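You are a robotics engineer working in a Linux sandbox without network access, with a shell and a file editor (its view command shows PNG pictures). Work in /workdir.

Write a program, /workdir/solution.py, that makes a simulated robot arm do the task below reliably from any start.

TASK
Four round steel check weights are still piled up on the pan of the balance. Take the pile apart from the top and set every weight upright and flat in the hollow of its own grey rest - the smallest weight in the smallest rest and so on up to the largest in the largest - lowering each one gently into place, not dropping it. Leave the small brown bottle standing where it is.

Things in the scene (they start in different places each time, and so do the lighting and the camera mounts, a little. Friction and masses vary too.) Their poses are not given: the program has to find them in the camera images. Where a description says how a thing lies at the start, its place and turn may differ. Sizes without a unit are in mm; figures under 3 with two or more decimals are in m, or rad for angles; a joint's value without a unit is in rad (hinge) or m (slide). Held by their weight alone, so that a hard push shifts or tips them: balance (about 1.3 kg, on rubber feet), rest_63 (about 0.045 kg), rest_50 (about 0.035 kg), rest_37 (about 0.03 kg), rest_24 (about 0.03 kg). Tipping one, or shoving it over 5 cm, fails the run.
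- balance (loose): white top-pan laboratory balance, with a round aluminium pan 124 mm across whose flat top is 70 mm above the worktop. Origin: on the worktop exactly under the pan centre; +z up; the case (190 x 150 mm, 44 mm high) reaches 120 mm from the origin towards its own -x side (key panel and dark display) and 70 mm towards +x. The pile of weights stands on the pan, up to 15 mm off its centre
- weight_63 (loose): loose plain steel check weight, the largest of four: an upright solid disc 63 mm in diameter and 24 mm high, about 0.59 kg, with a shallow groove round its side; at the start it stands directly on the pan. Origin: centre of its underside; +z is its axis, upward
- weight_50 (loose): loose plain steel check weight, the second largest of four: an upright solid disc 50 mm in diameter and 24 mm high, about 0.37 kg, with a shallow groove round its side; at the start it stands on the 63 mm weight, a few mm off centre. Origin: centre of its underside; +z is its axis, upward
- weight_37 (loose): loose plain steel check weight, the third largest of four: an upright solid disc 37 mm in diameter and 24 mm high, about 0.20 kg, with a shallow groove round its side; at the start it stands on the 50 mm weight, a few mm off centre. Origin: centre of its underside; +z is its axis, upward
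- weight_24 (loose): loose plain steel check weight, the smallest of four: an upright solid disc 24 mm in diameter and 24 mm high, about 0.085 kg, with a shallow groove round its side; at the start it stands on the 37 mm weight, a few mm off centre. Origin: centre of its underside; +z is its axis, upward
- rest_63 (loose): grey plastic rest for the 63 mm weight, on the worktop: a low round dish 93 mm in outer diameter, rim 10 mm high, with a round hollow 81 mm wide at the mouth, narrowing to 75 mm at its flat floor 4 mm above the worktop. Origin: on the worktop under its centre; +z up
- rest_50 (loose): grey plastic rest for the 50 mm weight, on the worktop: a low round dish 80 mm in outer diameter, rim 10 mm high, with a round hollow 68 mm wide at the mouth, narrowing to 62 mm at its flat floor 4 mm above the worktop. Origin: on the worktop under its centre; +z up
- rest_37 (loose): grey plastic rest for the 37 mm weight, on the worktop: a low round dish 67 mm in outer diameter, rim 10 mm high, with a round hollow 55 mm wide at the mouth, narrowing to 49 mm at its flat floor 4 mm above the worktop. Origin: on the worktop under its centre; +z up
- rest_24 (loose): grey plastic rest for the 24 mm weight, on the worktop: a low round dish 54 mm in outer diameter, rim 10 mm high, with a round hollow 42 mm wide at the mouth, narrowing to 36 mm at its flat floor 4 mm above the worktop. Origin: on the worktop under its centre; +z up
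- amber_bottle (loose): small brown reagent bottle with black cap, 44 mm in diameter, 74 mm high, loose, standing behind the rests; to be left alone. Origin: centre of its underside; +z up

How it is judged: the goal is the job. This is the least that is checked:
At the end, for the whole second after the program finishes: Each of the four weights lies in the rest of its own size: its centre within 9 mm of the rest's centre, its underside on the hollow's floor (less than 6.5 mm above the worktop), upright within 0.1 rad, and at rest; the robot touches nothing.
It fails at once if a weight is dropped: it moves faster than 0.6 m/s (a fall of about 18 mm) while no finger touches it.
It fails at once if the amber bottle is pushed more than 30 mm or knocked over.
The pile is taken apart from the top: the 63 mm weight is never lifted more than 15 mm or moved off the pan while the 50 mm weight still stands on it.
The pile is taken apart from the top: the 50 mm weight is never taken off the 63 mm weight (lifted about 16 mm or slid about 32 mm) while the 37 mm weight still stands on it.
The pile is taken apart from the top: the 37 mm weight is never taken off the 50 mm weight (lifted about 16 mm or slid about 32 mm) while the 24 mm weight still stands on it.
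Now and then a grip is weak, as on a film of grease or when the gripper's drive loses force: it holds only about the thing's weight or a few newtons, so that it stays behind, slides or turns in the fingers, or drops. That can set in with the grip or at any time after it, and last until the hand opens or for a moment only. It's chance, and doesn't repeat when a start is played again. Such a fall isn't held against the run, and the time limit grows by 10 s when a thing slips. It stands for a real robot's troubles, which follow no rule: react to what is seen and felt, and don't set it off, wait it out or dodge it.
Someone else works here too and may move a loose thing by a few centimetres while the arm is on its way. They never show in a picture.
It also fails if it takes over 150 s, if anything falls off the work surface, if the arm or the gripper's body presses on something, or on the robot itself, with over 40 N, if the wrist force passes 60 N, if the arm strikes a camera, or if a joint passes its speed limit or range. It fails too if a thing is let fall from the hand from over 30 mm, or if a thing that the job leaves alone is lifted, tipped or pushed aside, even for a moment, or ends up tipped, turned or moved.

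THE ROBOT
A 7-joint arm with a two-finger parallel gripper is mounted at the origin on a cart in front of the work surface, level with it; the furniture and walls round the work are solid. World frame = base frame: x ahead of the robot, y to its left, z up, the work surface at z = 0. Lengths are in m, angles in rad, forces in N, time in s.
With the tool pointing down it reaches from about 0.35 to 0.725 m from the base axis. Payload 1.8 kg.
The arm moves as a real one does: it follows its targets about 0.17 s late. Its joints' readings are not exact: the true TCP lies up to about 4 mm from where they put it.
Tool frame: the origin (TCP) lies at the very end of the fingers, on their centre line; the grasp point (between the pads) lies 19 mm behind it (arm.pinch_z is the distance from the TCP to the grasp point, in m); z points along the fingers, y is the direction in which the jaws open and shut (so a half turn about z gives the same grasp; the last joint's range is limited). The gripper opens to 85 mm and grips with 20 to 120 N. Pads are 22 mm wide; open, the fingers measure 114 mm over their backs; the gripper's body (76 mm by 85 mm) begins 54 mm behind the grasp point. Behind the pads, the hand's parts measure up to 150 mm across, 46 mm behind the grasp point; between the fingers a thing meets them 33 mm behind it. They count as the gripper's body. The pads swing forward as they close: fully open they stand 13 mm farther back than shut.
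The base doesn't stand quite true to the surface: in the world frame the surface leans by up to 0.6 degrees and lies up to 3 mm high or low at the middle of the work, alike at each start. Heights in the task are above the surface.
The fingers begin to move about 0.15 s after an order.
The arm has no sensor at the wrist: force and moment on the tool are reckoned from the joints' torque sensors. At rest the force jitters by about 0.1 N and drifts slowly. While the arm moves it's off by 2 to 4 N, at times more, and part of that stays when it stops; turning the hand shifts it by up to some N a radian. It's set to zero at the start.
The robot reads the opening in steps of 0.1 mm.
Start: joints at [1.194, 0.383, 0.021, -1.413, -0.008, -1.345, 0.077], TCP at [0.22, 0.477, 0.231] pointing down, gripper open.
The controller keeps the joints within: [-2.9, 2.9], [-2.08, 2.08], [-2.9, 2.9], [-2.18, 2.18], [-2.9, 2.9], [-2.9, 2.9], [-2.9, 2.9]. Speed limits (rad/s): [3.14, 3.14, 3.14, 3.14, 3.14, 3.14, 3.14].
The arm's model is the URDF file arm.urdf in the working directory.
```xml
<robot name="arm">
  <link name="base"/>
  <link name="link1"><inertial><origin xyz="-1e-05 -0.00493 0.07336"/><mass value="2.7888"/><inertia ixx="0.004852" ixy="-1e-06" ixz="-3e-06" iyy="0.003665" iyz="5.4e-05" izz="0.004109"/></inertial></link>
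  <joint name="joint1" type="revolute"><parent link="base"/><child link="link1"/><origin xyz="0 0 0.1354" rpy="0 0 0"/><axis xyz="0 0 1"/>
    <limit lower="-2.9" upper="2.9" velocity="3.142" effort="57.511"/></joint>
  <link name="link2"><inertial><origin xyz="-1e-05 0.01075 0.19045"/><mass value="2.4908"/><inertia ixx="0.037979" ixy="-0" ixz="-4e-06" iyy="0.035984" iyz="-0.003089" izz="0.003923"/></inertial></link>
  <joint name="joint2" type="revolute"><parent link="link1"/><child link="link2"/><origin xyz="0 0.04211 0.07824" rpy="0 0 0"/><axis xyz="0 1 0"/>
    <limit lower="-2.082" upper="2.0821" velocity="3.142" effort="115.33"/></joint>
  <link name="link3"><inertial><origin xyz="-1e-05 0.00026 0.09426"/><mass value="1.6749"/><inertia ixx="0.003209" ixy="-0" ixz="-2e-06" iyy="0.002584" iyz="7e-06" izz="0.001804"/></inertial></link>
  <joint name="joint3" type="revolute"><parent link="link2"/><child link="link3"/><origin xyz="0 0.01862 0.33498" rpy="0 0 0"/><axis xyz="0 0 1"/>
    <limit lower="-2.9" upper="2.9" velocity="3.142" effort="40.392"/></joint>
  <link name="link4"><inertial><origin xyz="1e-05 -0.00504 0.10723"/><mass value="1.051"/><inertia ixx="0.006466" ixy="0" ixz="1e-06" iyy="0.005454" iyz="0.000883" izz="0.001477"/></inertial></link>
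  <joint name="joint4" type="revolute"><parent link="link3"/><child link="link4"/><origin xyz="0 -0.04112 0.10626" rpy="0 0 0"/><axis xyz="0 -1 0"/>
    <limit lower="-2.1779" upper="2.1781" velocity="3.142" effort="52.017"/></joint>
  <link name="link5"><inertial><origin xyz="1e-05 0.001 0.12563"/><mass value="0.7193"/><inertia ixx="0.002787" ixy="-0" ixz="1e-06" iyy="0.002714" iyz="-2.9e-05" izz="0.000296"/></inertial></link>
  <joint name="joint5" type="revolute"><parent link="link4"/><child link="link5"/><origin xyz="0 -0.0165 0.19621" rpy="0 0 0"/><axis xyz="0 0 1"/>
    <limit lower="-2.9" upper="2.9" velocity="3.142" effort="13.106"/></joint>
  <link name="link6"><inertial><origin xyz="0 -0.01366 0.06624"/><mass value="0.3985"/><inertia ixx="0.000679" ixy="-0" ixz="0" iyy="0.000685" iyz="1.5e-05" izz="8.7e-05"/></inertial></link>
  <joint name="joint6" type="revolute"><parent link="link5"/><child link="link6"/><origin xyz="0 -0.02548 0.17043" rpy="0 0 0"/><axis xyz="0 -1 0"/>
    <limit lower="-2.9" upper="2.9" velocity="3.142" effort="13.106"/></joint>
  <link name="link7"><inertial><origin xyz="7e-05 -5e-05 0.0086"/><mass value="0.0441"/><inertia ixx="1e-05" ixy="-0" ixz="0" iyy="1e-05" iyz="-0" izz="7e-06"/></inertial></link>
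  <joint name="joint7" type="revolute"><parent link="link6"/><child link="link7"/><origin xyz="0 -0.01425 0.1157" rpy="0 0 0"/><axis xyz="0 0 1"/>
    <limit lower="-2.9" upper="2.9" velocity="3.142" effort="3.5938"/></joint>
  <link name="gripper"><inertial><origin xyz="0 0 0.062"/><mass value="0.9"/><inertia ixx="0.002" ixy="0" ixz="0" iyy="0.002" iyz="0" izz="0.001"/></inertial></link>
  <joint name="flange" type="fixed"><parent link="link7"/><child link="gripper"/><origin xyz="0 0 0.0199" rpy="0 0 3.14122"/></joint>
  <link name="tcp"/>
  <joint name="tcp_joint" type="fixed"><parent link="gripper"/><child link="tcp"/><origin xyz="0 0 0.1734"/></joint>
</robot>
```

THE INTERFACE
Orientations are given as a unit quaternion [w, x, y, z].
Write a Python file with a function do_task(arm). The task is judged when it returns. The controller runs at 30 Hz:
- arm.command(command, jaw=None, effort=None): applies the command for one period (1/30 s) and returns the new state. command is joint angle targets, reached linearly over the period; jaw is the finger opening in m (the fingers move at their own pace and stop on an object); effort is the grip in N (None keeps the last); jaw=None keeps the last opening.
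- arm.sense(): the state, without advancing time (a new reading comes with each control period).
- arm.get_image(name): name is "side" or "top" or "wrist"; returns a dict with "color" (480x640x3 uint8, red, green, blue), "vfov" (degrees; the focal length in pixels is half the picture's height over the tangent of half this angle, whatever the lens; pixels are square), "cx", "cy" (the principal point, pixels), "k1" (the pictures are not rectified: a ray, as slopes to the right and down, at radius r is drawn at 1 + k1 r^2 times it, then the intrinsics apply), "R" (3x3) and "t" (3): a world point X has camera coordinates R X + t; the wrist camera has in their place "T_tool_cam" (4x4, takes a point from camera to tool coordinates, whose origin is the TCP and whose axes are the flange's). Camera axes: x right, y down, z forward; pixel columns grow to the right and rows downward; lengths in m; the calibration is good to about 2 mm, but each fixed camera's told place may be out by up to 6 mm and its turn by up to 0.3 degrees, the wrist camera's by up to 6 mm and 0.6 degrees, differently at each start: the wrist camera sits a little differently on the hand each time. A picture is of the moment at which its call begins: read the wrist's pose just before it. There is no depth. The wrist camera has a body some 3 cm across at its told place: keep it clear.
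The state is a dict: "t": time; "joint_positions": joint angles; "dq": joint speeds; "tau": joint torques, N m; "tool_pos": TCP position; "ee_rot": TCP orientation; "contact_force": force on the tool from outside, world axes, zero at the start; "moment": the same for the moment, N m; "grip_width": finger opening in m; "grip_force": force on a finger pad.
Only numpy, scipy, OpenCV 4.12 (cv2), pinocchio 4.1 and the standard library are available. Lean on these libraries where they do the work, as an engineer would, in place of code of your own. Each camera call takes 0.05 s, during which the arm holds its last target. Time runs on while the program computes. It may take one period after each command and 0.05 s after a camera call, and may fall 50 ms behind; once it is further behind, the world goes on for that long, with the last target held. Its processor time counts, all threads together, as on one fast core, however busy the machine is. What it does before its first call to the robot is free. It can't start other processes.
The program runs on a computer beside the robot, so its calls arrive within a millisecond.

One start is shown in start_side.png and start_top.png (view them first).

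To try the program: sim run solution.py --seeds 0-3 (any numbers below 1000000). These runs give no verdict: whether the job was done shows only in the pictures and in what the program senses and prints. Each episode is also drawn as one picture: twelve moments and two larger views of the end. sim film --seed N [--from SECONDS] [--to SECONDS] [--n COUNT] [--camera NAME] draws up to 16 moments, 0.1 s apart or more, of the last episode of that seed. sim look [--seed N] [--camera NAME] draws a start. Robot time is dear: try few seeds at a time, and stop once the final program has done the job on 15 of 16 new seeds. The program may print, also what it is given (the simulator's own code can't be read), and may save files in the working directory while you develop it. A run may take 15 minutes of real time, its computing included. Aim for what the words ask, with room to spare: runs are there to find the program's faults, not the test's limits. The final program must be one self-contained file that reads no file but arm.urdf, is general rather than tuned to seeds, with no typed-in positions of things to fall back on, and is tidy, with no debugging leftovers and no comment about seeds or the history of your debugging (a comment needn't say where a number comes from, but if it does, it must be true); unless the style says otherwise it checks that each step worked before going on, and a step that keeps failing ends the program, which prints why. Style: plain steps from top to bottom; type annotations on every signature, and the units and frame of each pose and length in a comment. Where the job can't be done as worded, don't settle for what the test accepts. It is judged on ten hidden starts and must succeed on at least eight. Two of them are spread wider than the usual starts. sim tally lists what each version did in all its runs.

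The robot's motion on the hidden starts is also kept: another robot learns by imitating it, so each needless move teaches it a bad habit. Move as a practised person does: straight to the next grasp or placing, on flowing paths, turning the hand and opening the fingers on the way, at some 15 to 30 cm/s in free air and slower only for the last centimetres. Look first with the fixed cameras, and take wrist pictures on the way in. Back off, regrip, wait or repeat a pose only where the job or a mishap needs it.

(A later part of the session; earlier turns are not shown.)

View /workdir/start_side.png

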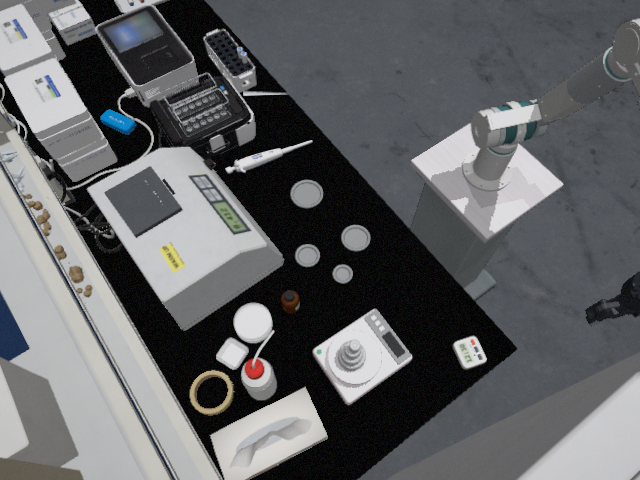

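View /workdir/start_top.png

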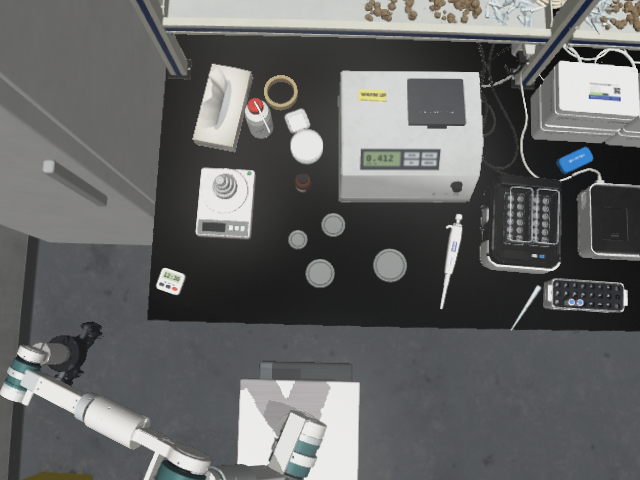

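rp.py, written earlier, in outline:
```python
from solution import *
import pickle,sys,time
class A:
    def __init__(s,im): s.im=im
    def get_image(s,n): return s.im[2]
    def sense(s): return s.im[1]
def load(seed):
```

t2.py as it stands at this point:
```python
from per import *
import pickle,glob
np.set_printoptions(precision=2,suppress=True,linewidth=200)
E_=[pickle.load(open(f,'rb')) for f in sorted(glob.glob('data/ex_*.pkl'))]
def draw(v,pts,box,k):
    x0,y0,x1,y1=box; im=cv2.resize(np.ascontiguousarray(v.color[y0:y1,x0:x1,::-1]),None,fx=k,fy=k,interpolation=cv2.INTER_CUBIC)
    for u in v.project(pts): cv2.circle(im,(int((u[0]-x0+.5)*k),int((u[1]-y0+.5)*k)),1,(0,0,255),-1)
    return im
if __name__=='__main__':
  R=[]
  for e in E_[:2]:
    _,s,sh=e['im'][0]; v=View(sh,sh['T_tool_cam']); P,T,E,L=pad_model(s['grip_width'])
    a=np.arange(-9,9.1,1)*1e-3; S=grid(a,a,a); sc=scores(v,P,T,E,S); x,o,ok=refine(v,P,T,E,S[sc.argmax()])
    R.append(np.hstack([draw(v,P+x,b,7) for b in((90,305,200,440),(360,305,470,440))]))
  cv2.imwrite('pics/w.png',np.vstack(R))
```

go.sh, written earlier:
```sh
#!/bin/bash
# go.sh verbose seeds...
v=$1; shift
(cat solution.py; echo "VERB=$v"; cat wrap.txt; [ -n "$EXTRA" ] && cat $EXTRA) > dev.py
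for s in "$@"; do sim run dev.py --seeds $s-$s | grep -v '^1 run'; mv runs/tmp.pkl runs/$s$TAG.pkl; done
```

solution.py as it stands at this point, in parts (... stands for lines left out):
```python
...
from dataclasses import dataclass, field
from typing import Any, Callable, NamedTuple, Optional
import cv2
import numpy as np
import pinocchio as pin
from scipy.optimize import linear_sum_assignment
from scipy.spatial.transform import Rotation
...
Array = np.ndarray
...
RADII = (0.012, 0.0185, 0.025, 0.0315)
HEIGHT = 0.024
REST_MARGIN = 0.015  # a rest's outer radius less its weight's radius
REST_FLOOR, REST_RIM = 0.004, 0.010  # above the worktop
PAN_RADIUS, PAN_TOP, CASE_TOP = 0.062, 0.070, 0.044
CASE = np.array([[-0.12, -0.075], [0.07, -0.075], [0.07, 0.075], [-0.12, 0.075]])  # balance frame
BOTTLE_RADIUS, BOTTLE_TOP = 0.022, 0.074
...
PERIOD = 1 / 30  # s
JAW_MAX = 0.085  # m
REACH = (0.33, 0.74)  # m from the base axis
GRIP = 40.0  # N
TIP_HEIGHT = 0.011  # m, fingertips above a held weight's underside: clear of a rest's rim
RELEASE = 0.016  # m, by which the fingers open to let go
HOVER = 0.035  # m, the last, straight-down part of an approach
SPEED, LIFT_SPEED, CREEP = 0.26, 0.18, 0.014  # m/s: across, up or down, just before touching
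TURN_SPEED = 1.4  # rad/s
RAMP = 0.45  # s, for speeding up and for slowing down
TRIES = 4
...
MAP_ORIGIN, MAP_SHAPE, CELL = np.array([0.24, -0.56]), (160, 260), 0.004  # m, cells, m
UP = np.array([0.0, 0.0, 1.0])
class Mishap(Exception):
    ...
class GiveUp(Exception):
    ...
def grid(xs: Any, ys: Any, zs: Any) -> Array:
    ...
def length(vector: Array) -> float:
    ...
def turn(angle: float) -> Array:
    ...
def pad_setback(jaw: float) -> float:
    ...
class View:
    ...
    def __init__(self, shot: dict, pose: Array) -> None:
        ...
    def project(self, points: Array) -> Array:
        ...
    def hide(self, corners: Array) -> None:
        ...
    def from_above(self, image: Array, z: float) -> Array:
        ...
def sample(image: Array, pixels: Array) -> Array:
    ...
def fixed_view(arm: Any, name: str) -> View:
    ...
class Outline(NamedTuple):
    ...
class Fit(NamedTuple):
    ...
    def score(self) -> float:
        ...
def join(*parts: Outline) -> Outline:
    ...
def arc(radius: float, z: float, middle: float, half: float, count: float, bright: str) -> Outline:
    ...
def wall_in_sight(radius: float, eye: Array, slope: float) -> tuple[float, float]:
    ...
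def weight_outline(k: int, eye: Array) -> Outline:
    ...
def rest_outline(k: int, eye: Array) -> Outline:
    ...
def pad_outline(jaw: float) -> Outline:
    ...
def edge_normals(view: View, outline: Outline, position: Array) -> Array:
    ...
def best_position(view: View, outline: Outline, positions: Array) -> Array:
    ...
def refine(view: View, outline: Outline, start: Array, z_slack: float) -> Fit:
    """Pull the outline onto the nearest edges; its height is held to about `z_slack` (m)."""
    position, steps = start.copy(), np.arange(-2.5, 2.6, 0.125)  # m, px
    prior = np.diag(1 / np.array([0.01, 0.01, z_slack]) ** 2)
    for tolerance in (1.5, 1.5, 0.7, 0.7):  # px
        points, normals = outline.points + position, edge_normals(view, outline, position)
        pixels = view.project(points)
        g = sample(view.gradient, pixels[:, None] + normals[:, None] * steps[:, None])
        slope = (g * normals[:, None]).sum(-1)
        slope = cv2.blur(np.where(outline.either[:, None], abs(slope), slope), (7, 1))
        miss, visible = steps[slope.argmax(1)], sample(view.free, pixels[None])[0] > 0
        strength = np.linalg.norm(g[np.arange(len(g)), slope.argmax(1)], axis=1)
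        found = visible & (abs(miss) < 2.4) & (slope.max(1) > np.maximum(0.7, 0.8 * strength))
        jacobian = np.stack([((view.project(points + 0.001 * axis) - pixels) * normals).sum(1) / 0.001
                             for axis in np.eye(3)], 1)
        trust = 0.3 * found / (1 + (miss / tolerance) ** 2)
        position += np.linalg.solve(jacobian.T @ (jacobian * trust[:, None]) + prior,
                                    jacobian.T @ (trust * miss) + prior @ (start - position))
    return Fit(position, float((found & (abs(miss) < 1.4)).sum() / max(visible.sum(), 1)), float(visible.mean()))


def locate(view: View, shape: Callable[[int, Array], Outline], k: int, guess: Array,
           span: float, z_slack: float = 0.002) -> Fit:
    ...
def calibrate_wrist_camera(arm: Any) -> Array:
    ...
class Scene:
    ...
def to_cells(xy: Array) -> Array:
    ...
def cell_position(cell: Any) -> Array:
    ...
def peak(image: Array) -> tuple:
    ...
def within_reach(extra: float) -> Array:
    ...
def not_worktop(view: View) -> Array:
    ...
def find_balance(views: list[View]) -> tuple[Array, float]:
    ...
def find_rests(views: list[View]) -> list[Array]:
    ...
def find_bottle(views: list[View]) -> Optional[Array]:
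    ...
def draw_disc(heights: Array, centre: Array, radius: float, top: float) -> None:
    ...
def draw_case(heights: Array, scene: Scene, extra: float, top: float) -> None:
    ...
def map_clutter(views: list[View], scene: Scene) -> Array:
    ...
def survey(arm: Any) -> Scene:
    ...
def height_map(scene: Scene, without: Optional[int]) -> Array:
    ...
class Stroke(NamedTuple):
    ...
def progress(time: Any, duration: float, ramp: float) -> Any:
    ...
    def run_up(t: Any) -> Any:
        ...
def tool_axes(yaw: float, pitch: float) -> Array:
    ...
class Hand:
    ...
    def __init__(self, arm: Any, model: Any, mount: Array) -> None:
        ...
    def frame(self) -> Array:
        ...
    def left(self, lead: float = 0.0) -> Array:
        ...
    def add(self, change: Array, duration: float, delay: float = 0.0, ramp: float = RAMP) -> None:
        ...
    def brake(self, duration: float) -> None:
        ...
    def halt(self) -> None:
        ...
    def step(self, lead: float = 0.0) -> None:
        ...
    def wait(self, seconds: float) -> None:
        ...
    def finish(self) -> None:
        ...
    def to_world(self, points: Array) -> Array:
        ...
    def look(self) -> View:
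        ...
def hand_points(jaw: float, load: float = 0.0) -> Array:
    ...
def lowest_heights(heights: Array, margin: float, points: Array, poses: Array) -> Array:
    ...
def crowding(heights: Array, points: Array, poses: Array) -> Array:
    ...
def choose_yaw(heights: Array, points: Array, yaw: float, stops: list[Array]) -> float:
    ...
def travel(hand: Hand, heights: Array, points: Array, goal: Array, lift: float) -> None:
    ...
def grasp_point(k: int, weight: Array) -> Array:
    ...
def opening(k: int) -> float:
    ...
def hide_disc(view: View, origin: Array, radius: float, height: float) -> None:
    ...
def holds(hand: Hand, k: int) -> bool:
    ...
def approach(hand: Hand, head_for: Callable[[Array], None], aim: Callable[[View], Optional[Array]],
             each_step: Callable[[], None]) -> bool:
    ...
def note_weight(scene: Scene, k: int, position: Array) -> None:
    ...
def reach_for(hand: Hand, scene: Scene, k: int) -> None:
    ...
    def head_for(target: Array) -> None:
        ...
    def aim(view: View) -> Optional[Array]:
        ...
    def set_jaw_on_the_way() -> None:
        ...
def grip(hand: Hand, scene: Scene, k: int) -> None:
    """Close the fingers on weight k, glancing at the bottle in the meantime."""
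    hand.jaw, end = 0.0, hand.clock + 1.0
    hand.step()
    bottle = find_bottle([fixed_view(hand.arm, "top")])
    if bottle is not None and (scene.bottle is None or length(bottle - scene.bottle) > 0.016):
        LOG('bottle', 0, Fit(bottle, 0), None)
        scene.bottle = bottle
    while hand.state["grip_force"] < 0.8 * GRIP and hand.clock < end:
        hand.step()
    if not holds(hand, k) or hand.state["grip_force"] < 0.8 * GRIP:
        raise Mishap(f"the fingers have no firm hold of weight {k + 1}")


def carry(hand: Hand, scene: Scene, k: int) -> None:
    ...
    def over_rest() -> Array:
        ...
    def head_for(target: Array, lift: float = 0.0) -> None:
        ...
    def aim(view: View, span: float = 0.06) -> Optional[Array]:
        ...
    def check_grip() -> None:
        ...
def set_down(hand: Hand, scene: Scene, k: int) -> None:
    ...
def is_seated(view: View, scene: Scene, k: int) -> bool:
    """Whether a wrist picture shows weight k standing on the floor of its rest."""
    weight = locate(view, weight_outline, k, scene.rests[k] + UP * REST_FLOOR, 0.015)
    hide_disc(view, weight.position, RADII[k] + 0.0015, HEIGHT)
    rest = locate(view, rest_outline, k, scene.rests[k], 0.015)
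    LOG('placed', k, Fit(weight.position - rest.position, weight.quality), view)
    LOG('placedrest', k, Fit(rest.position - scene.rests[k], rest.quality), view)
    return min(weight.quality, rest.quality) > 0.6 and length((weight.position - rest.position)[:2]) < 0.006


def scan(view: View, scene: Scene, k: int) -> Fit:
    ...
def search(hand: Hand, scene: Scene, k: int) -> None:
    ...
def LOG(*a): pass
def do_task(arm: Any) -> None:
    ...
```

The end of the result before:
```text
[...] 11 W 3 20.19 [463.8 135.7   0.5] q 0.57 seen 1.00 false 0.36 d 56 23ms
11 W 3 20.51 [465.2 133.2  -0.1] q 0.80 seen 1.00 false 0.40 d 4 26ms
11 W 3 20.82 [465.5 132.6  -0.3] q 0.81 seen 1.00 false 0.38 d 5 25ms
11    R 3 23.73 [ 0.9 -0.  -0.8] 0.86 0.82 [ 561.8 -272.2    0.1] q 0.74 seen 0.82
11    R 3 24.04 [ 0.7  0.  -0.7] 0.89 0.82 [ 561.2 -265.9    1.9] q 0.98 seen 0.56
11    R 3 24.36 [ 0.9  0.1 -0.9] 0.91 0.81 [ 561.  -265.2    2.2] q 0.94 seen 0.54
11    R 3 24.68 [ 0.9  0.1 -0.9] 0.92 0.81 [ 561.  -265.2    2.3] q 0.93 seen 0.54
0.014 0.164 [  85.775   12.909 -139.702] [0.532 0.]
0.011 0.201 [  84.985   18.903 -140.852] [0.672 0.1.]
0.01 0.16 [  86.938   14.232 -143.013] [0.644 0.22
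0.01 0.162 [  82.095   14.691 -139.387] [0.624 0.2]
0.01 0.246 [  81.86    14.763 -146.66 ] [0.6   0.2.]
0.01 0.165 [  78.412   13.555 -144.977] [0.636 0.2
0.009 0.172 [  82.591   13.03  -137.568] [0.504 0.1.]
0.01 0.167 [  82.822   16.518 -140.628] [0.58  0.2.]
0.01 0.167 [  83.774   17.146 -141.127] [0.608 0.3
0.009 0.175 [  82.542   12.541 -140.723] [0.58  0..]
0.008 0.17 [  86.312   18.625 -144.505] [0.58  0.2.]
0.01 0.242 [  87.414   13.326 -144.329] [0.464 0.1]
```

```bash
cd /workdir; sed -i "s/not in('weight','held','rest')/not in('weight','held','rest','placedrest','touch')/" wrap.txt; cat > sm.py <<'E'
import pickle,sys,numpy as np
for s in sys.argv[1:]:
    R=pickle.load(open(f'runs/{s}.pkl','rb')); ev=R['ev']; o=f'{s}: '
    for tag in('weight','rest'):
        for k in range(4):
            e=[x for x in ev if x[0]==tag and x[1]==k]; g=[x[3][0] for x in e if x[3][1]>.62]
            if g: o+=f"{tag[0]}{k} n{len(e)} q{e[-1][3][1]:.2f} sp{np.linalg.norm((np.array(g)-g[-1])[:,:2],axis=1).max()*1e3:.0f} | "
    print(o,'touch',[round(float(x[3][0][2])*1e3,1) for x in ev if x[0]=='touch'])
E
./go.sh 0 20 21 22 23 24 25 | grep -v drawn; python3 sm.py 20 21 22 23 24 25
```

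```text
seed 20: ran (28.9 s, 0.17 s of it while the program computed)
  peaks (forces smoothed over 0.04 s; joint_speed as a share of its limit): {'wrist_N': 9.92, 'joint_speed': 0.43}; upsets: ['rest_63 was moved 26 mm at 6.7 s']
  printed:
    At 4.6 s the grip on weight 1 went weak before it was lifted.
      5.17 scan 0 [534.1 104.3 140.6] 0.87 tcp [534. 104. 152.]
      8.37 placed 0 [ 0.1 -0.1  2.5] 0.89 tcp [458.  -4.  14.]
     14.63 placed 1 [ 0.2 -0.1  5. ] 0.86 tcp [ 454. -305.   15.]
     20.70 placed 2 [ 0.2 -0.   3.2] 0.80 tcp [539. -54.  12.]
     26.78 placed 3 [ 0.1 -0.8  4.3] 0.84 tcp [ 356. -210.   10.]
    All four weights stand in their rests.
seed 21: ran (29.86 s, 0.21 s of it while the program computed)
  peaks (forces smoothed over 0.04 s; joint_speed as a share of its limit): {'wrist_N': 8.46, 'joint_speed': 0.37}
  printed:
      7.17 placed 0 [1.  0.  2.3] 0.84 tcp [439.  97.  13.]
     13.41 placed 1 [ 0.8 -0.4  4. ] 0.84 tcp [ 537. -168.   15.]
     20.91 placed 2 [ 1.3 -0.4  5.7] 0.86 tcp [ 482. -265.   14.]
     27.74 placed 3 [ 1.1 -0.6  5.1] 0.80 tcp [562. -38.  10.]
    All four weights stand in their rests.
seed 22: ran (40.84 s, 0.19 s of it while the program computed)
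  peaks (forces smoothed over 0.04 s; joint_speed as a share of its limit): {'wrist_N': 8.33, 'joint_speed': 0.25}
  printed:
      7.14 placed 0 [0.9 0.4 3.8] 0.83 tcp [532. -56.  14.]
     13.54 placed 1 [0.9 0.4 5.7] 0.87 tcp [445. -74.  17.]
    At 13.5 s weight 2 is not seated in its rest.
     14.09 scan 1 [445.  -72.9   3.4] 0.88 tcp [445. -73.  17.]
     16.46 placed 1 [2.8 0.5 5.3] 0.86 tcp [446. -74.  14.]
     23.66 placed 2 [-0.  -1.1  5.9] 0.81 tcp [ 558. -315.   15.]
     31.69 placed 3 [ 0.2 -0.7  4.9] 0.83 tcp [ 445. -218.   10.]
    At 31.7 s weight 4 is not seated in its rest.
     32.24 scan 3 [ 445.6 -217.6    4.4] 0.85 tcp [ 445. -218.   10.]
    At 33.2 s the grip on weight 4 went weak before it was lifted.
     33.76 scan 3 [ 445.4 -217.6    4.5] 0.85 tcp [ 447. -218.   10.]
     35.86 placed 3 [ 3.6 -2.5  6. ] 0.79 tcp [ 446. -219.   10.]
    At 35.9 s weight 4 is not seated in its rest.
     36.41 scan 3 [ 445.7 -217.3    4.8] 0.80 tcp [ 446. -218.   10.]
     38.79 placed 3 [ 0.7 -0.8  5.1] 0.82 tcp [ 443. -217.   10.]
    At 38.8 s weight 4 is not seated in its rest.
     39.34 scan 3 [ 443.  -215.7    4.4] 0.82 tcp [ 443. -216.   10.]
    Stopped: weight 4 is not in its rest after 4 tries.
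seed 23: ran (28.89 s, 0.14 s of it while the program computed)
  peaks (forces smoothed over 0.04 s; joint_speed as a share of its limit): {'wrist_N': 9.04, 'joint_speed': 0.21}; upsets: ['rest_63 was moved 27 mm at 5.3 s']
  printed:
      7.28 placed 0 [ 0.2 -0.3  4.3] 0.87 tcp [ 509. -131.   16.]
     13.57 placed 1 [1.3 0.3 5.6] 0.87 tcp [543. -26.  14.]
     19.71 placed 2 [ 0.9 -0.   5. ] 0.88 tcp [431. -61.  11.]
     26.77 placed 3 [2.4 0.8 4.8] 0.84 tcp [ 546. -283.   13.]
    All four weights stand in their rests.
seed 24: ran (29.88 s, 0.18 s of it while the program computed)
  peaks (forces smoothed over 0.04 s; joint_speed as a share of its limit): {'wrist_N': 9.25, 'joint_speed': 0.27}; upsets: ['rest_63 was moved 35 mm at 2.6 s']
  printed:
      7.68 placed 0 [0.4 0.3 3.6] 0.77 tcp [ 420. -237.   14.]
     14.15 placed 1 [0.5 0.3 3. ] 0.82 tcp [ 446. -137.   14.]
     19.95 placed 2 [0.5 0.1 2.1] 0.88 tcp [430.   5.  11.]
     27.77 placed 3 [0.8 0.6 4.8] 0.88 tcp [513. -51.   9.]
    All four weights stand in their rests.
seed 25: ran (28.87 s, 0.23 s of it while the program computed)
  peaks (forces smoothed over 0.04 s; joint_speed as a share of its limit): {'wrist_N': 8.77, 'joint_speed': 0.36}
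  printed:
      7.06 placed 0 [0.2 0.4 2.9] 0.80 tcp [546.  33.  14.]
     13.43 placed 1 [0.5 0.5 4.2] 0.80 tcp [ 504. -284.   14.]
     20.46 placed 2 [0.2 0.2 2.6] 0.79 tcp [488. -54.  12.]
     26.76 placed 3 [1.2 0.2 5. ] 0.88 tcp [ 520. -174.   10.]
    All four weights stand in their rests.
20: w0 n4 q0.80 sp0 | w1 n4 q0.87 sp0 | w2 n4 q0.84 sp0 | w3 n4 q0.89 sp1 | r0 n4 q0.85 sp2 | r1 n4 q1.00 sp2 | r2 n4 q1.00 sp2 | r3 n5 q1.00 sp3 |  touch [-0.7, 2.1, 1.0, 0.5]
21: w0 n4 q0.90 sp1 | w1 n4 q0.92 sp0 | w2 n4 q0.92 sp0 | w3 n4 q0.95 sp0 | r0 n4 q0.88 sp1 | r1 n4 q0.98 sp2 | r2 n4 q0.95 sp1 | r3 n4 q0.96 sp3 |  touch [-2.0, 1.4, 2.1, 1.0]
22: w0 n4 q0.90 sp1 | w1 n4 q0.93 sp1 | w2 n4 q0.91 sp1 | w3 n4 q0.82 sp1 | r0 n4 q0.93 sp1 | r1 n6 q0.84 sp1 | r2 n4 q0.94 sp2 | r3 n12 q0.94 sp5 |  touch [0.3, 3.7, 0.2, 3.3, 0.9, 1.2, 1.4]
23: w0 n4 q0.90 sp0 | w1 n4 q0.73 sp0 | w2 n4 q0.83 sp0 | w3 n4 q0.78 sp0 | r0 n4 q0.93 sp1 | r1 n4 q0.91 sp1 | r2 n4 q0.89 sp0 | r3 n4 q0.94 sp1 |  touch [1.4, 0.3, -0.7, 3.2]
24: w0 n4 q0.86 sp1 | w1 n4 q0.90 sp0 | w2 n4 q0.92 sp0 | w3 n4 q0.93 sp0 | r0 n4 q0.95 sp0 | r1 n4 q0.93 sp0 | r2 n4 q0.96 sp1 | r3 n11 q0.98 sp2 |  touch [0.4, 0.5, -1.3, 0.1]
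25: w0 n4 q0.87 sp1 | w1 n4 q0.85 sp0 | w2 n4 q0.85 sp1 | w3 n4 q0.76 sp0 | r0 n4 q0.85 sp0 | r1 n4 q0.96 sp1 | r2 n4 q0.93 sp0 | r3 n4 q0.93 sp1 |  touch [-0.7, 1.4, -0.0, 0.8]
```

```bash
cd /workdir; cat > t9.py <<'E'
from rp import *
from t2 import draw
o=[]
for seed in (22,20,21,23,24,25):
    R,look=load(seed)
    print(seed,[(round(e[3][1],2),e[3][0]*1e3) for e in R['ev'] if e[0]=='placedrest'])
    if seed==22:
      for e in [e for e in R['ev'] if e[0]=='placedrest'][1:7]:
        h,v=look(e[4]); o.append(cv2.resize(v.color[180:400,150:410,::-1],None,fx=2,fy=2))
    if seed==24: print([(round(e[2],1),np.round(e[3][0]*1e3),round(e[3][1],2),round(e[3][2],2)) for e in R['ev'] if e[0]=='rest' and e[1]==3])
cv2.imwrite('pics/w.png',np.vstack([np.hstack(o[:3]),np.hstack(o[3:])]))
E
python3 t9.py
```

View /workdir/pics/w.png

```text
22 [(0.75, array([-0.36, -0.11,  0.74])), (0.54, array([-0.68, -0.3 , -2.27])), (0.78, array([-2.29, -0.52, -1.77])), (0.81, array([-0.  ,  1.44, -0.51])), (0.58, array([ 0.32,  0.43, -0.41])), (0.56, array([-2.86,  2.22, -0.97])), (0.51, array([ 0.36,  0.3 , -0.61]))]
20 [(0.72, array([0.09, 0.09, 0.39])), (0.82, array([-0.04, -0.1 ,  1.01])), (0.8, array([0.1 , 0.18, 1.13])), (0.84, array([0.01, 0.11, 0.18]))]
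21 [(0.68, array([-0.36,  0.03,  0.39])), (0.74, array([-0.51,  0.1 ,  1.18])), (0.8, array([-0.81, -0.17, -0.18])), (0.85, array([-0.58, -0.07, -0.21]))]
23 [(0.78, array([-0.2 ,  0.18,  0.51])), (0.84, array([-0.87, -0.16, -1.47])), (0.8, array([-0.6 ,  0.07, -1.02])), (0.75, array([-0.3 ,  0.1 ,  0.92]))]
24 [(0.67, array([-0.19, -0.18,  0.65])), (0.67, array([-0.17, -0.15,  0.81])), (0.65, array([-0.12, -0.18,  0.64])), (0.84, array([-0.47, -0.21, -1.12]))]
[(23.5, array([513., -51.,  -0.]), 1.0, 0.23), (23.7, array([510., -52.,  -0.]), 0.89, 0.19), (24.0, array([510., -52.,  -0.]), 0.6, 0.25), (24.2, array([510., -52.,  -0.]), 0.62, 0.24), (25.4, array([511., -51.,  -0.]), 1.0, 0.48), (25.4, array([511., -51.,  -0.]), 1.0, 0.48), (25.7, array([511., -51.,  -0.]), 1.0, 0.5), (25.9, array([512., -50.,  -1.]), 1.0, 0.62), (26.2, array([512., -50.,  -1.]), 1.0, 0.64), (26.4, array([512., -51.,  -1.]), 1.0, 0.61), (26.7, array([512., -51.,  -0.]), 0.98, 0.56)]
25 [(0.76, array([ 0.05, -0.21,  0.36])), (0.78, array([-0.2, -0.3,  1.1])), (0.73, array([ 0.08, -0.27,  1.18])), (0.75, array([-0.55, -0.33, -0.37]))]
```

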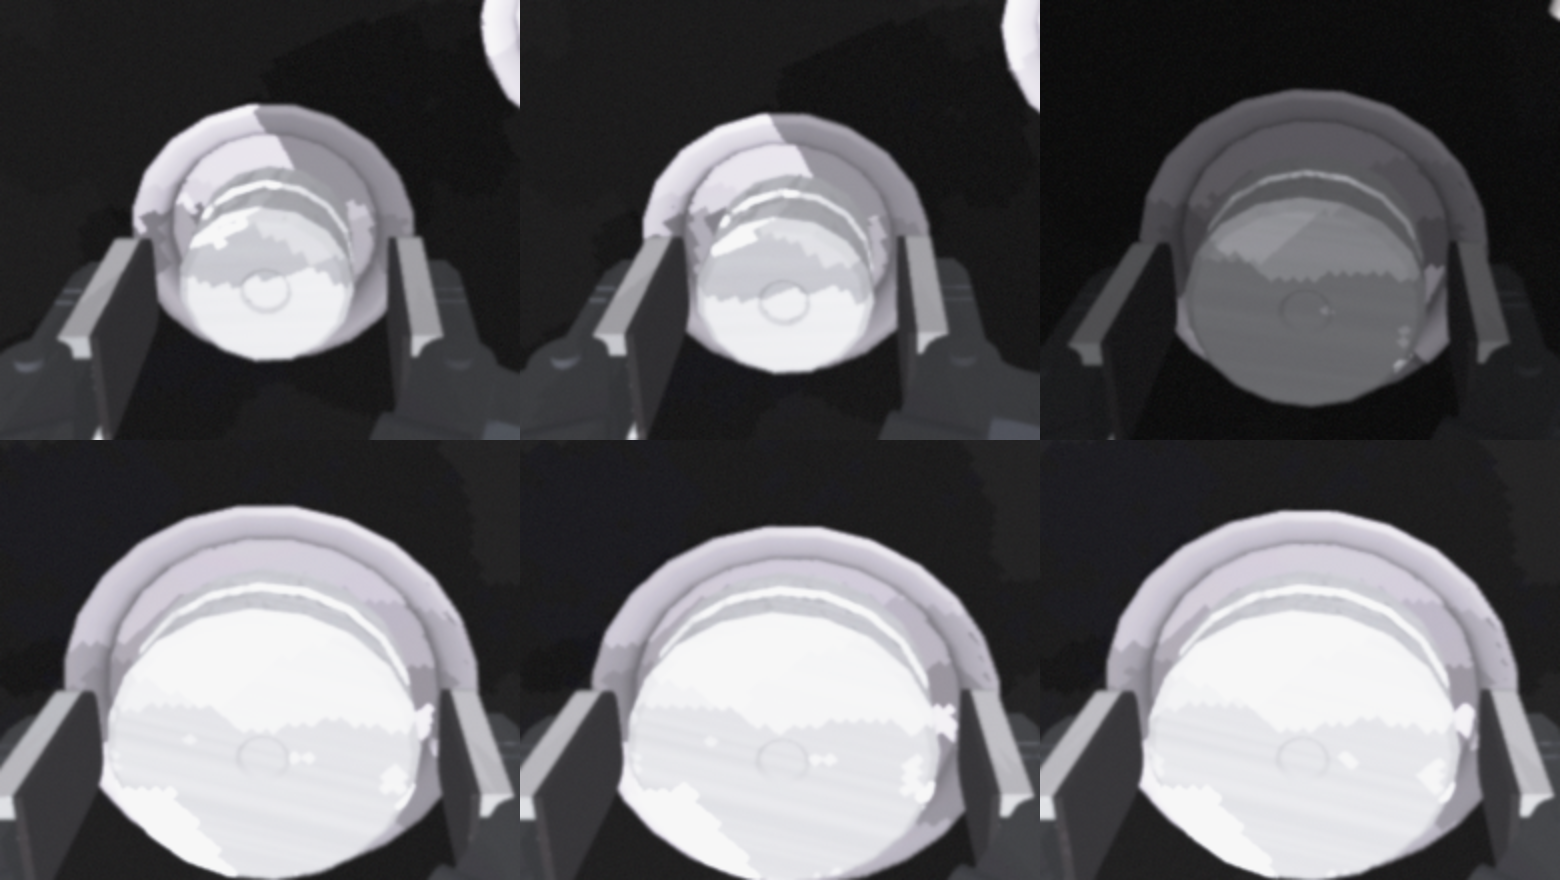

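```bash
cd /workdir; python3 - <<'E'
s=open('solution.py').read()
def rep(a,b):
    global s
    assert s.count(a)==1,a
    s=s.replace(a,b)
rep('''    position, steps = start.copy(), np.arange(-2.5, 2.6, 0.125)  # m, px
''','''    position = start.copy()
    size = np.ptp(view.project(outline.points + start), axis=0).max()  # px
    tolerance = max(1.4, 0.012 * size)  # px: the things are not perfectly round
    steps = np.linspace(-1.8, 1.8, 41) * tolerance  # px
''')
rep("for tolerance in (1.5, 1.5, 0.7, 0.7):  # px","for softness in (1.0, 1.0, 0.5, 0.5):")
rep("(abs(miss) < 2.4)","(abs(miss) < steps[-1])")
rep("(miss / tolerance) ** 2","(miss / (softness * tolerance)) ** 2")
rep("(abs(miss) < 1.4)","(abs(miss) < tolerance)")
rep('''    """Close the fingers on weight k, glancing at the bottle in the meantime."""''','''    """Close the fingers on weight k, and meanwhile look whether its rest or the bottle has moved."""''')
rep('''    bottle = find_bottle([fixed_view(hand.arm, "top")])
    if bottle is not None and (scene.bottle is None or length(bottle - scene.bottle) > 0.016):
        LOG('bottle', 0, Fit(bottle, 0), None)
        scene.bottle = bottle
''','''    views = [fixed_view(hand.arm, "top"), fixed_view(hand.arm, "side")]
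    fits = [locate(view, rest_outline, k, scene.rests[k], 0.07) for view in views]
    LOG('glance', k, Fit(np.r_[(fits[0].position - scene.rests[k])[:2], (fits[1].position - scene.rests[k])[:2]], min(f.score() for f in fits)), None)
    if any(fit.score() > 0.75 for fit in fits):
        scene.rests[k] = np.mean([fit.position for fit in fits if fit.score() > 0.75], 0) * [1, 1, 0]
    bottle = find_bottle(views)
    if bottle is not None and (scene.bottle is None or length(bottle - scene.bottle) > 0.016):
        LOG('bottle', 0, Fit(bottle, 0), None)
        scene.bottle = bottle
''')
rep("return min(weight.quality, rest.quality) > 0.6 and","return weight.quality > 0.6 and rest.quality > 0.5 and")
open('solution.py','w').write(s)
E
cat > t10.py <<'E'
from rp import *
import solution
for seed in (22,20,21,23,24,25):
    R,look=load(seed); o=[]
    for e in [e for e in R['ev'] if e[0]=='placedrest']:
        h,v=look(e[4]); k=e[1]; g=h.to_world(np.array([0,0,TIP_HEIGHT-pad_setback(2*RADII[k])]))*[1,1,0]
        w=locate(v,weight_outline,k,g+UP*.004,.015); hide_disc(v,w.position,RADII[k]+.0015,HEIGHT); r=locate(v,rest_outline,k,g,.015); o.append((round(w.quality,2),round(r.quality,2)))
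    print(seed,o)
E
python3 t10.py; python3 rp.py 23 | grep W | cut -c1-100
cat > inj.txt <<'E'

_c0=_Arm.command
_inj={'p':None,'n':0,'left':0,'done':set()}
def _cmd(s,q,jaw=None,effort=None):
    st=s.a.sense(); w=st['grip_width']
    if jaw==0 and st['grip_force']>25:
        k=int(np.argmin(abs(2*np.array(RADII)-w)))
        if _inj['p'] is None: _inj['p']=st['tool_pos'].copy()
        if k not in _inj['done'] and DROP[k] and length((st['tool_pos']-_inj['p'])[:2])>DROP[k]:
            _inj['done'].add(k); _inj['left']=6; _inj['w']=w; print('inject',k,round(st['t'],2),st['tool_pos'].round(3))
    elif jaw>0: _inj['p']=None
    if _inj['left']>0: _inj['left']-=1; jaw=_inj['w']+.004
    return _c0(s,q,jaw,effort)
_Arm.command=_cmd
E
(cat inj.txt; echo "DROP=[.12,.08,.15,.1]") > i1.txt; EXTRA=i1.txt TAG=i ./go.sh 0 21
```

```text
22 [(0.83, 0.74), (0.88, 0.66), (0.85, 0.7), (0.81, 0.9), (0.82, 0.92), (0.81, 0.93), (0.82, 0.92)]
20 [(0.89, 0.74), (0.88, 0.94), (0.79, 1.0), (0.82, 1.0)]
21 [(0.85, 0.68), (0.82, 0.88), (0.85, 0.94), (0.81, 1.0)]
23 [(0.87, 0.78), (0.86, 0.84), (0.86, 0.94), (0.85, 1.0)]
24 [(0.77, 0.68), (0.82, 0.66), (0.85, 0.89), (0.88, 1.0)]
25 [(0.81, 0.77), (0.82, 0.82), (0.81, 0.92), (0.84, 0.98)]
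23 W 0 2.29 [580.6 236.5  -1. ] q 0.70 seen 0.84 false 0.50 d 33 30ms
23 W 0 2.54 [580.4 236.6  -1.4] q 0.90 seen 1.00 false 0.46 d 6 25ms
23 W 0 2.79 [580.4 236.6  -1.5] q 0.90 seen 1.00 false 0.46 d 4 23ms
23 W 0 3.04 [580.5 236.8  -1. ] q 0.88 seen 1.00 false 0.49 d 2 26ms
23 W 1 8.99 [580.5 237.6  -1.2] q 0.60 seen 1.00 false 0.47 d 41 19ms
23 W 1 9.24 [580.8 237.5  -1.1] q 0.72 seen 1.00 false 0.51 d 4 24ms
23 W 1 9.49 [580.8 237.6  -1.2] q 0.72 seen 1.00 false 0.55 d 2 26ms
23 W 1 9.74 [580.7 237.6  -1.5] q 0.73 seen 1.00 false 0.54 d 2 25ms
23 W 2 14.89 [579.  235.4  -0.9] q 0.64 seen 1.00 false 0.45 d 34 22ms
23 W 2 15.14 [578.7 235.3  -2.1] q 0.80 seen 1.00 false 0.48 d 1 26ms
23 W 2 15.39 [578.8 235.4  -2. ] q 0.79 seen 1.00 false 0.55 d 2 26ms
23 W 2 15.64 [578.8 235.5  -1.9] q 0.84 seen 1.00 false 0.59 d 2 23ms
23 W 3 21.26 [579.2 236.5  -1. ] q 0.71 seen 1.00 false 0.37 d 41 18ms
23 W 3 21.51 [579.1 236.4  -1.6] q 0.89 seen 1.00 false 0.36 d 5 24ms
23 W 3 21.76 [579.1 236.5  -1.6] q 0.88 seen 1.00 false 0.37 d 2 27ms
23 W 3 22.01 [579.  236.5  -1.9] q 0.89 seen 1.00 false 0.37 d 2 25ms
seed 21: stopped at 47.63 s: the program stopped with an error, or used up its computing time (47.63 s, 3.77 s of it while the program computed)
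  peaks (forces smoothed over 0.04 s; joint_speed as a share of its limit): {'wrist_N': 11.15, 'joint_speed': 0.52}
  printed:
    Traceback (most recent call last):
      File "/workdir/dev.py", line 870, in do_task
        _p.dump(dict(log=_A.log,im=_A.im,ev=_ev),open(f'runs/tmp.pkl','wb'))
        ~~~~~~~^^^^^^^^^^^^^^^^^^^^^^^^^^^^^^^^^^^^^^^^^^^^^^^^^^^^^^^^^^^^^
    OSError: [Errno 27] File too large
      3.63 glance 0 [ 7.5  4.3 -2.6 63.4] 0.39 tcp [645. 206. 155.]
    inject 0 5.13 [0.53  0.15  0.123]
    At 5.5 s weight 1 slipped from the fingers.
      6.12 scan 0 [497.1 141.7   1.1] 0.99 tcp [447. 111.  53.]
      8.19 glance 0 [-49.  -38.3 -37.3 -32. ] 0.54 tcp [499. 141.  17.]
     11.31 placed 0 [ 0.8 -0.4  5.2] 0.72 tcp [389.  61.  17.]
     13.76 glance 1 [ 8.2  4.1 -8.2 -4. ] 1.00 tcp [647. 208. 130.]
    inject 1 15.06 [0.625 0.13  0.15 ]
    At 15.5 s weight 2 slipped from the fingers.
     16.06 scan 1 [6.137e+02 4.830e+01 4.000e-01] 0.81 tcp [571. -53. 133.]
     18.51 glance 1 [ 8.2  4.1 -8.2 -4.1] 1.00 tcp [614.  49.  14.]
     21.88 placed 1 [ 0.  -0.5  2.9] 0.86 tcp [ 536. -163.   15.]
     24.82 glance 2 [ 8.1  4.1 -8.2 -4.1] 1.00 tcp [648. 211. 104.]
    inject 2 26.39 [0.6   0.067 0.108]
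    At 26.8 s weight 3 slipped from the fingers.
     27.36 scan 2 [555.6 -47.    5. ] 0.51 tcp [ 537. -111.   80.]
     29.57 scan 2 [555.2 -46.6   3. ] 0.73 tcp [ 537. -111.  223.]
    At 33.3 s weight 3 is not where it was.
     33.83 scan 2 [556.4 -47.2   4.9] 0.56 tcp [556. -46.  45.]
     36.08 scan 2 [555.2 -47.1   2.5] 0.91 tcp [557. -46. 222.]
    At 39.0 s weight 3 is not where it was.
     39.56 scan 2 [556.  -45.5   2.4] 0.47 tcp [556. -46.  47.]
     41.77 scan 2 [555.1 -47.    1.9] 0.90 tcp [557. -46. 222.]
    At 44.7 s weight 3 is not where it was.
     45.25 scan 2 [556.3 -47.2   4.8] 0.53 tcp [556. -46.  47.]
     47.48 scan 2 [555.  -46.9   1.5] 0.90 tcp [557. -46. 223.]
    Stopped: weight 3 is not in its rest after 4 tries.
seed 21 drawn, picture: /workdir/pics/film_28_21.png
```

View /workdir/pics/film_28_21.png

```bash
cd /workdir; ls -la runs | head -30; sim film --seed 21 --from 26.2 --to 34 --n 12 --camera wrist
```

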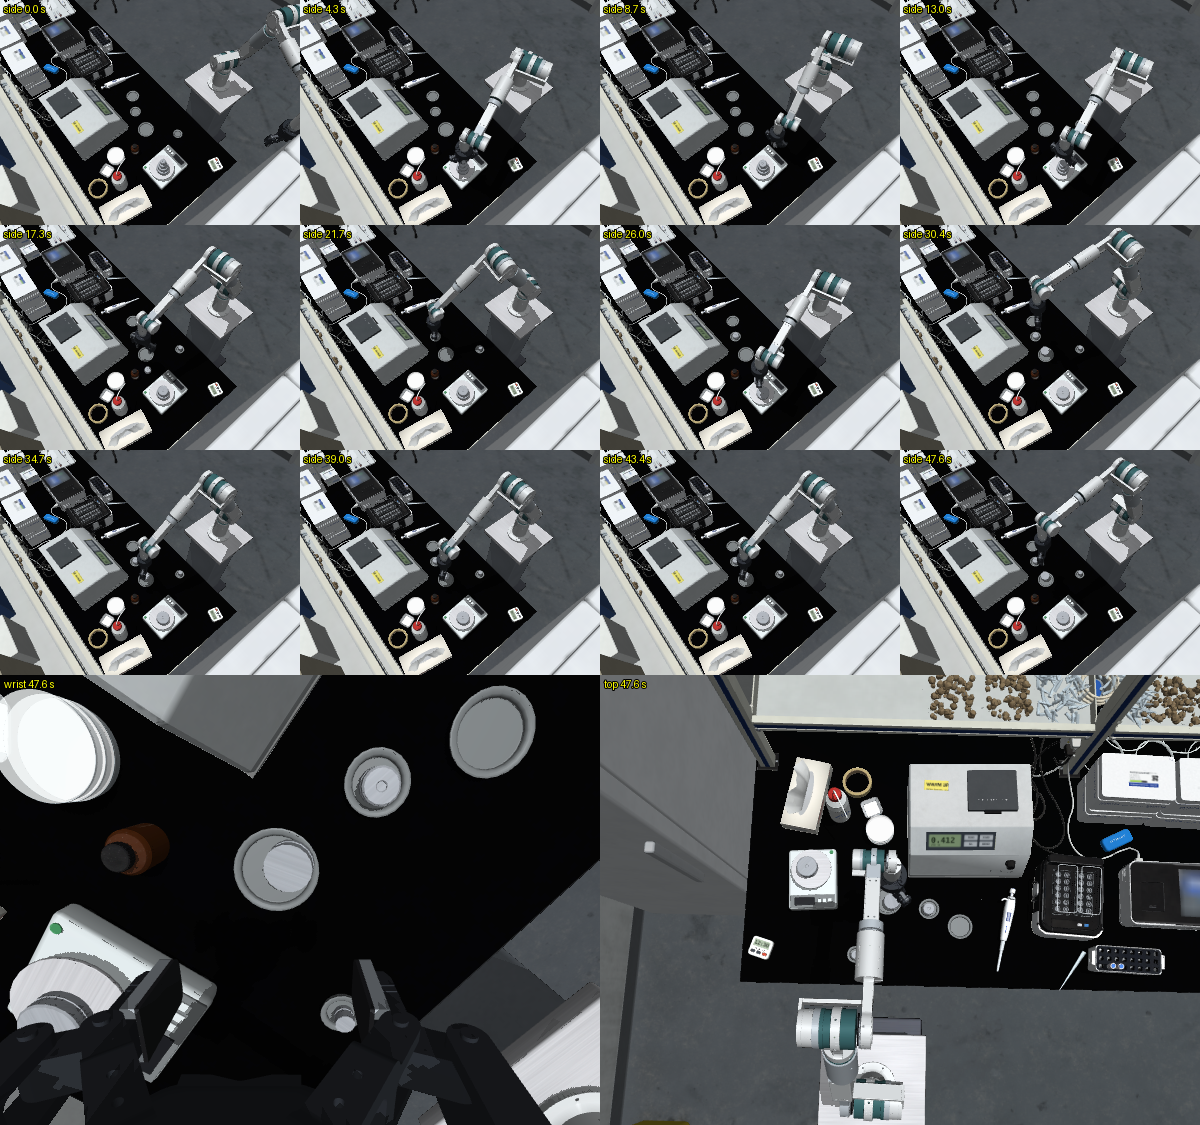

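```text
total 523404
drwxr-xr-x 2 agent agent     4096 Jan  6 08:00 .
drwxr-xr-x 5 agent agent     4096 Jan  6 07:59 ..
-rw-r--r-- 1 agent agent 30894881 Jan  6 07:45 0.pkl
-rw-r--r-- 1 agent agent 33747224 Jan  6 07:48 1.pkl
-rw-r--r-- 1 agent agent 44923877 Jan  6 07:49 10.pkl
-rw-r--r-- 1 agent agent 35506675 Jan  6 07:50 11.pkl
-rw-r--r-- 1 agent agent 44755756 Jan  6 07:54 20.pkl
-rw-r--r-- 1 agent agent 42008366 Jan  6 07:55 21.pkl
-rw-r--r-- 1 agent agent 67108864 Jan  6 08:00 21i.pkl
-rw-r--r-- 1 agent agent 62492038 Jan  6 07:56 22.pkl
-rw-r--r-- 1 agent agent 41991356 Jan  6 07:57 23.pkl
-rw-r--r-- 1 agent agent 48460973 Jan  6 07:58 24.pkl
-rw-r--r-- 1 agent agent 41989466 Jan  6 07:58 25.pkl
-rw-r--r-- 1 agent agent 42060314 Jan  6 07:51 5.pkl
picture: /workdir/pics/part_0_21.png
```

View /workdir/pics/part_0_21.png

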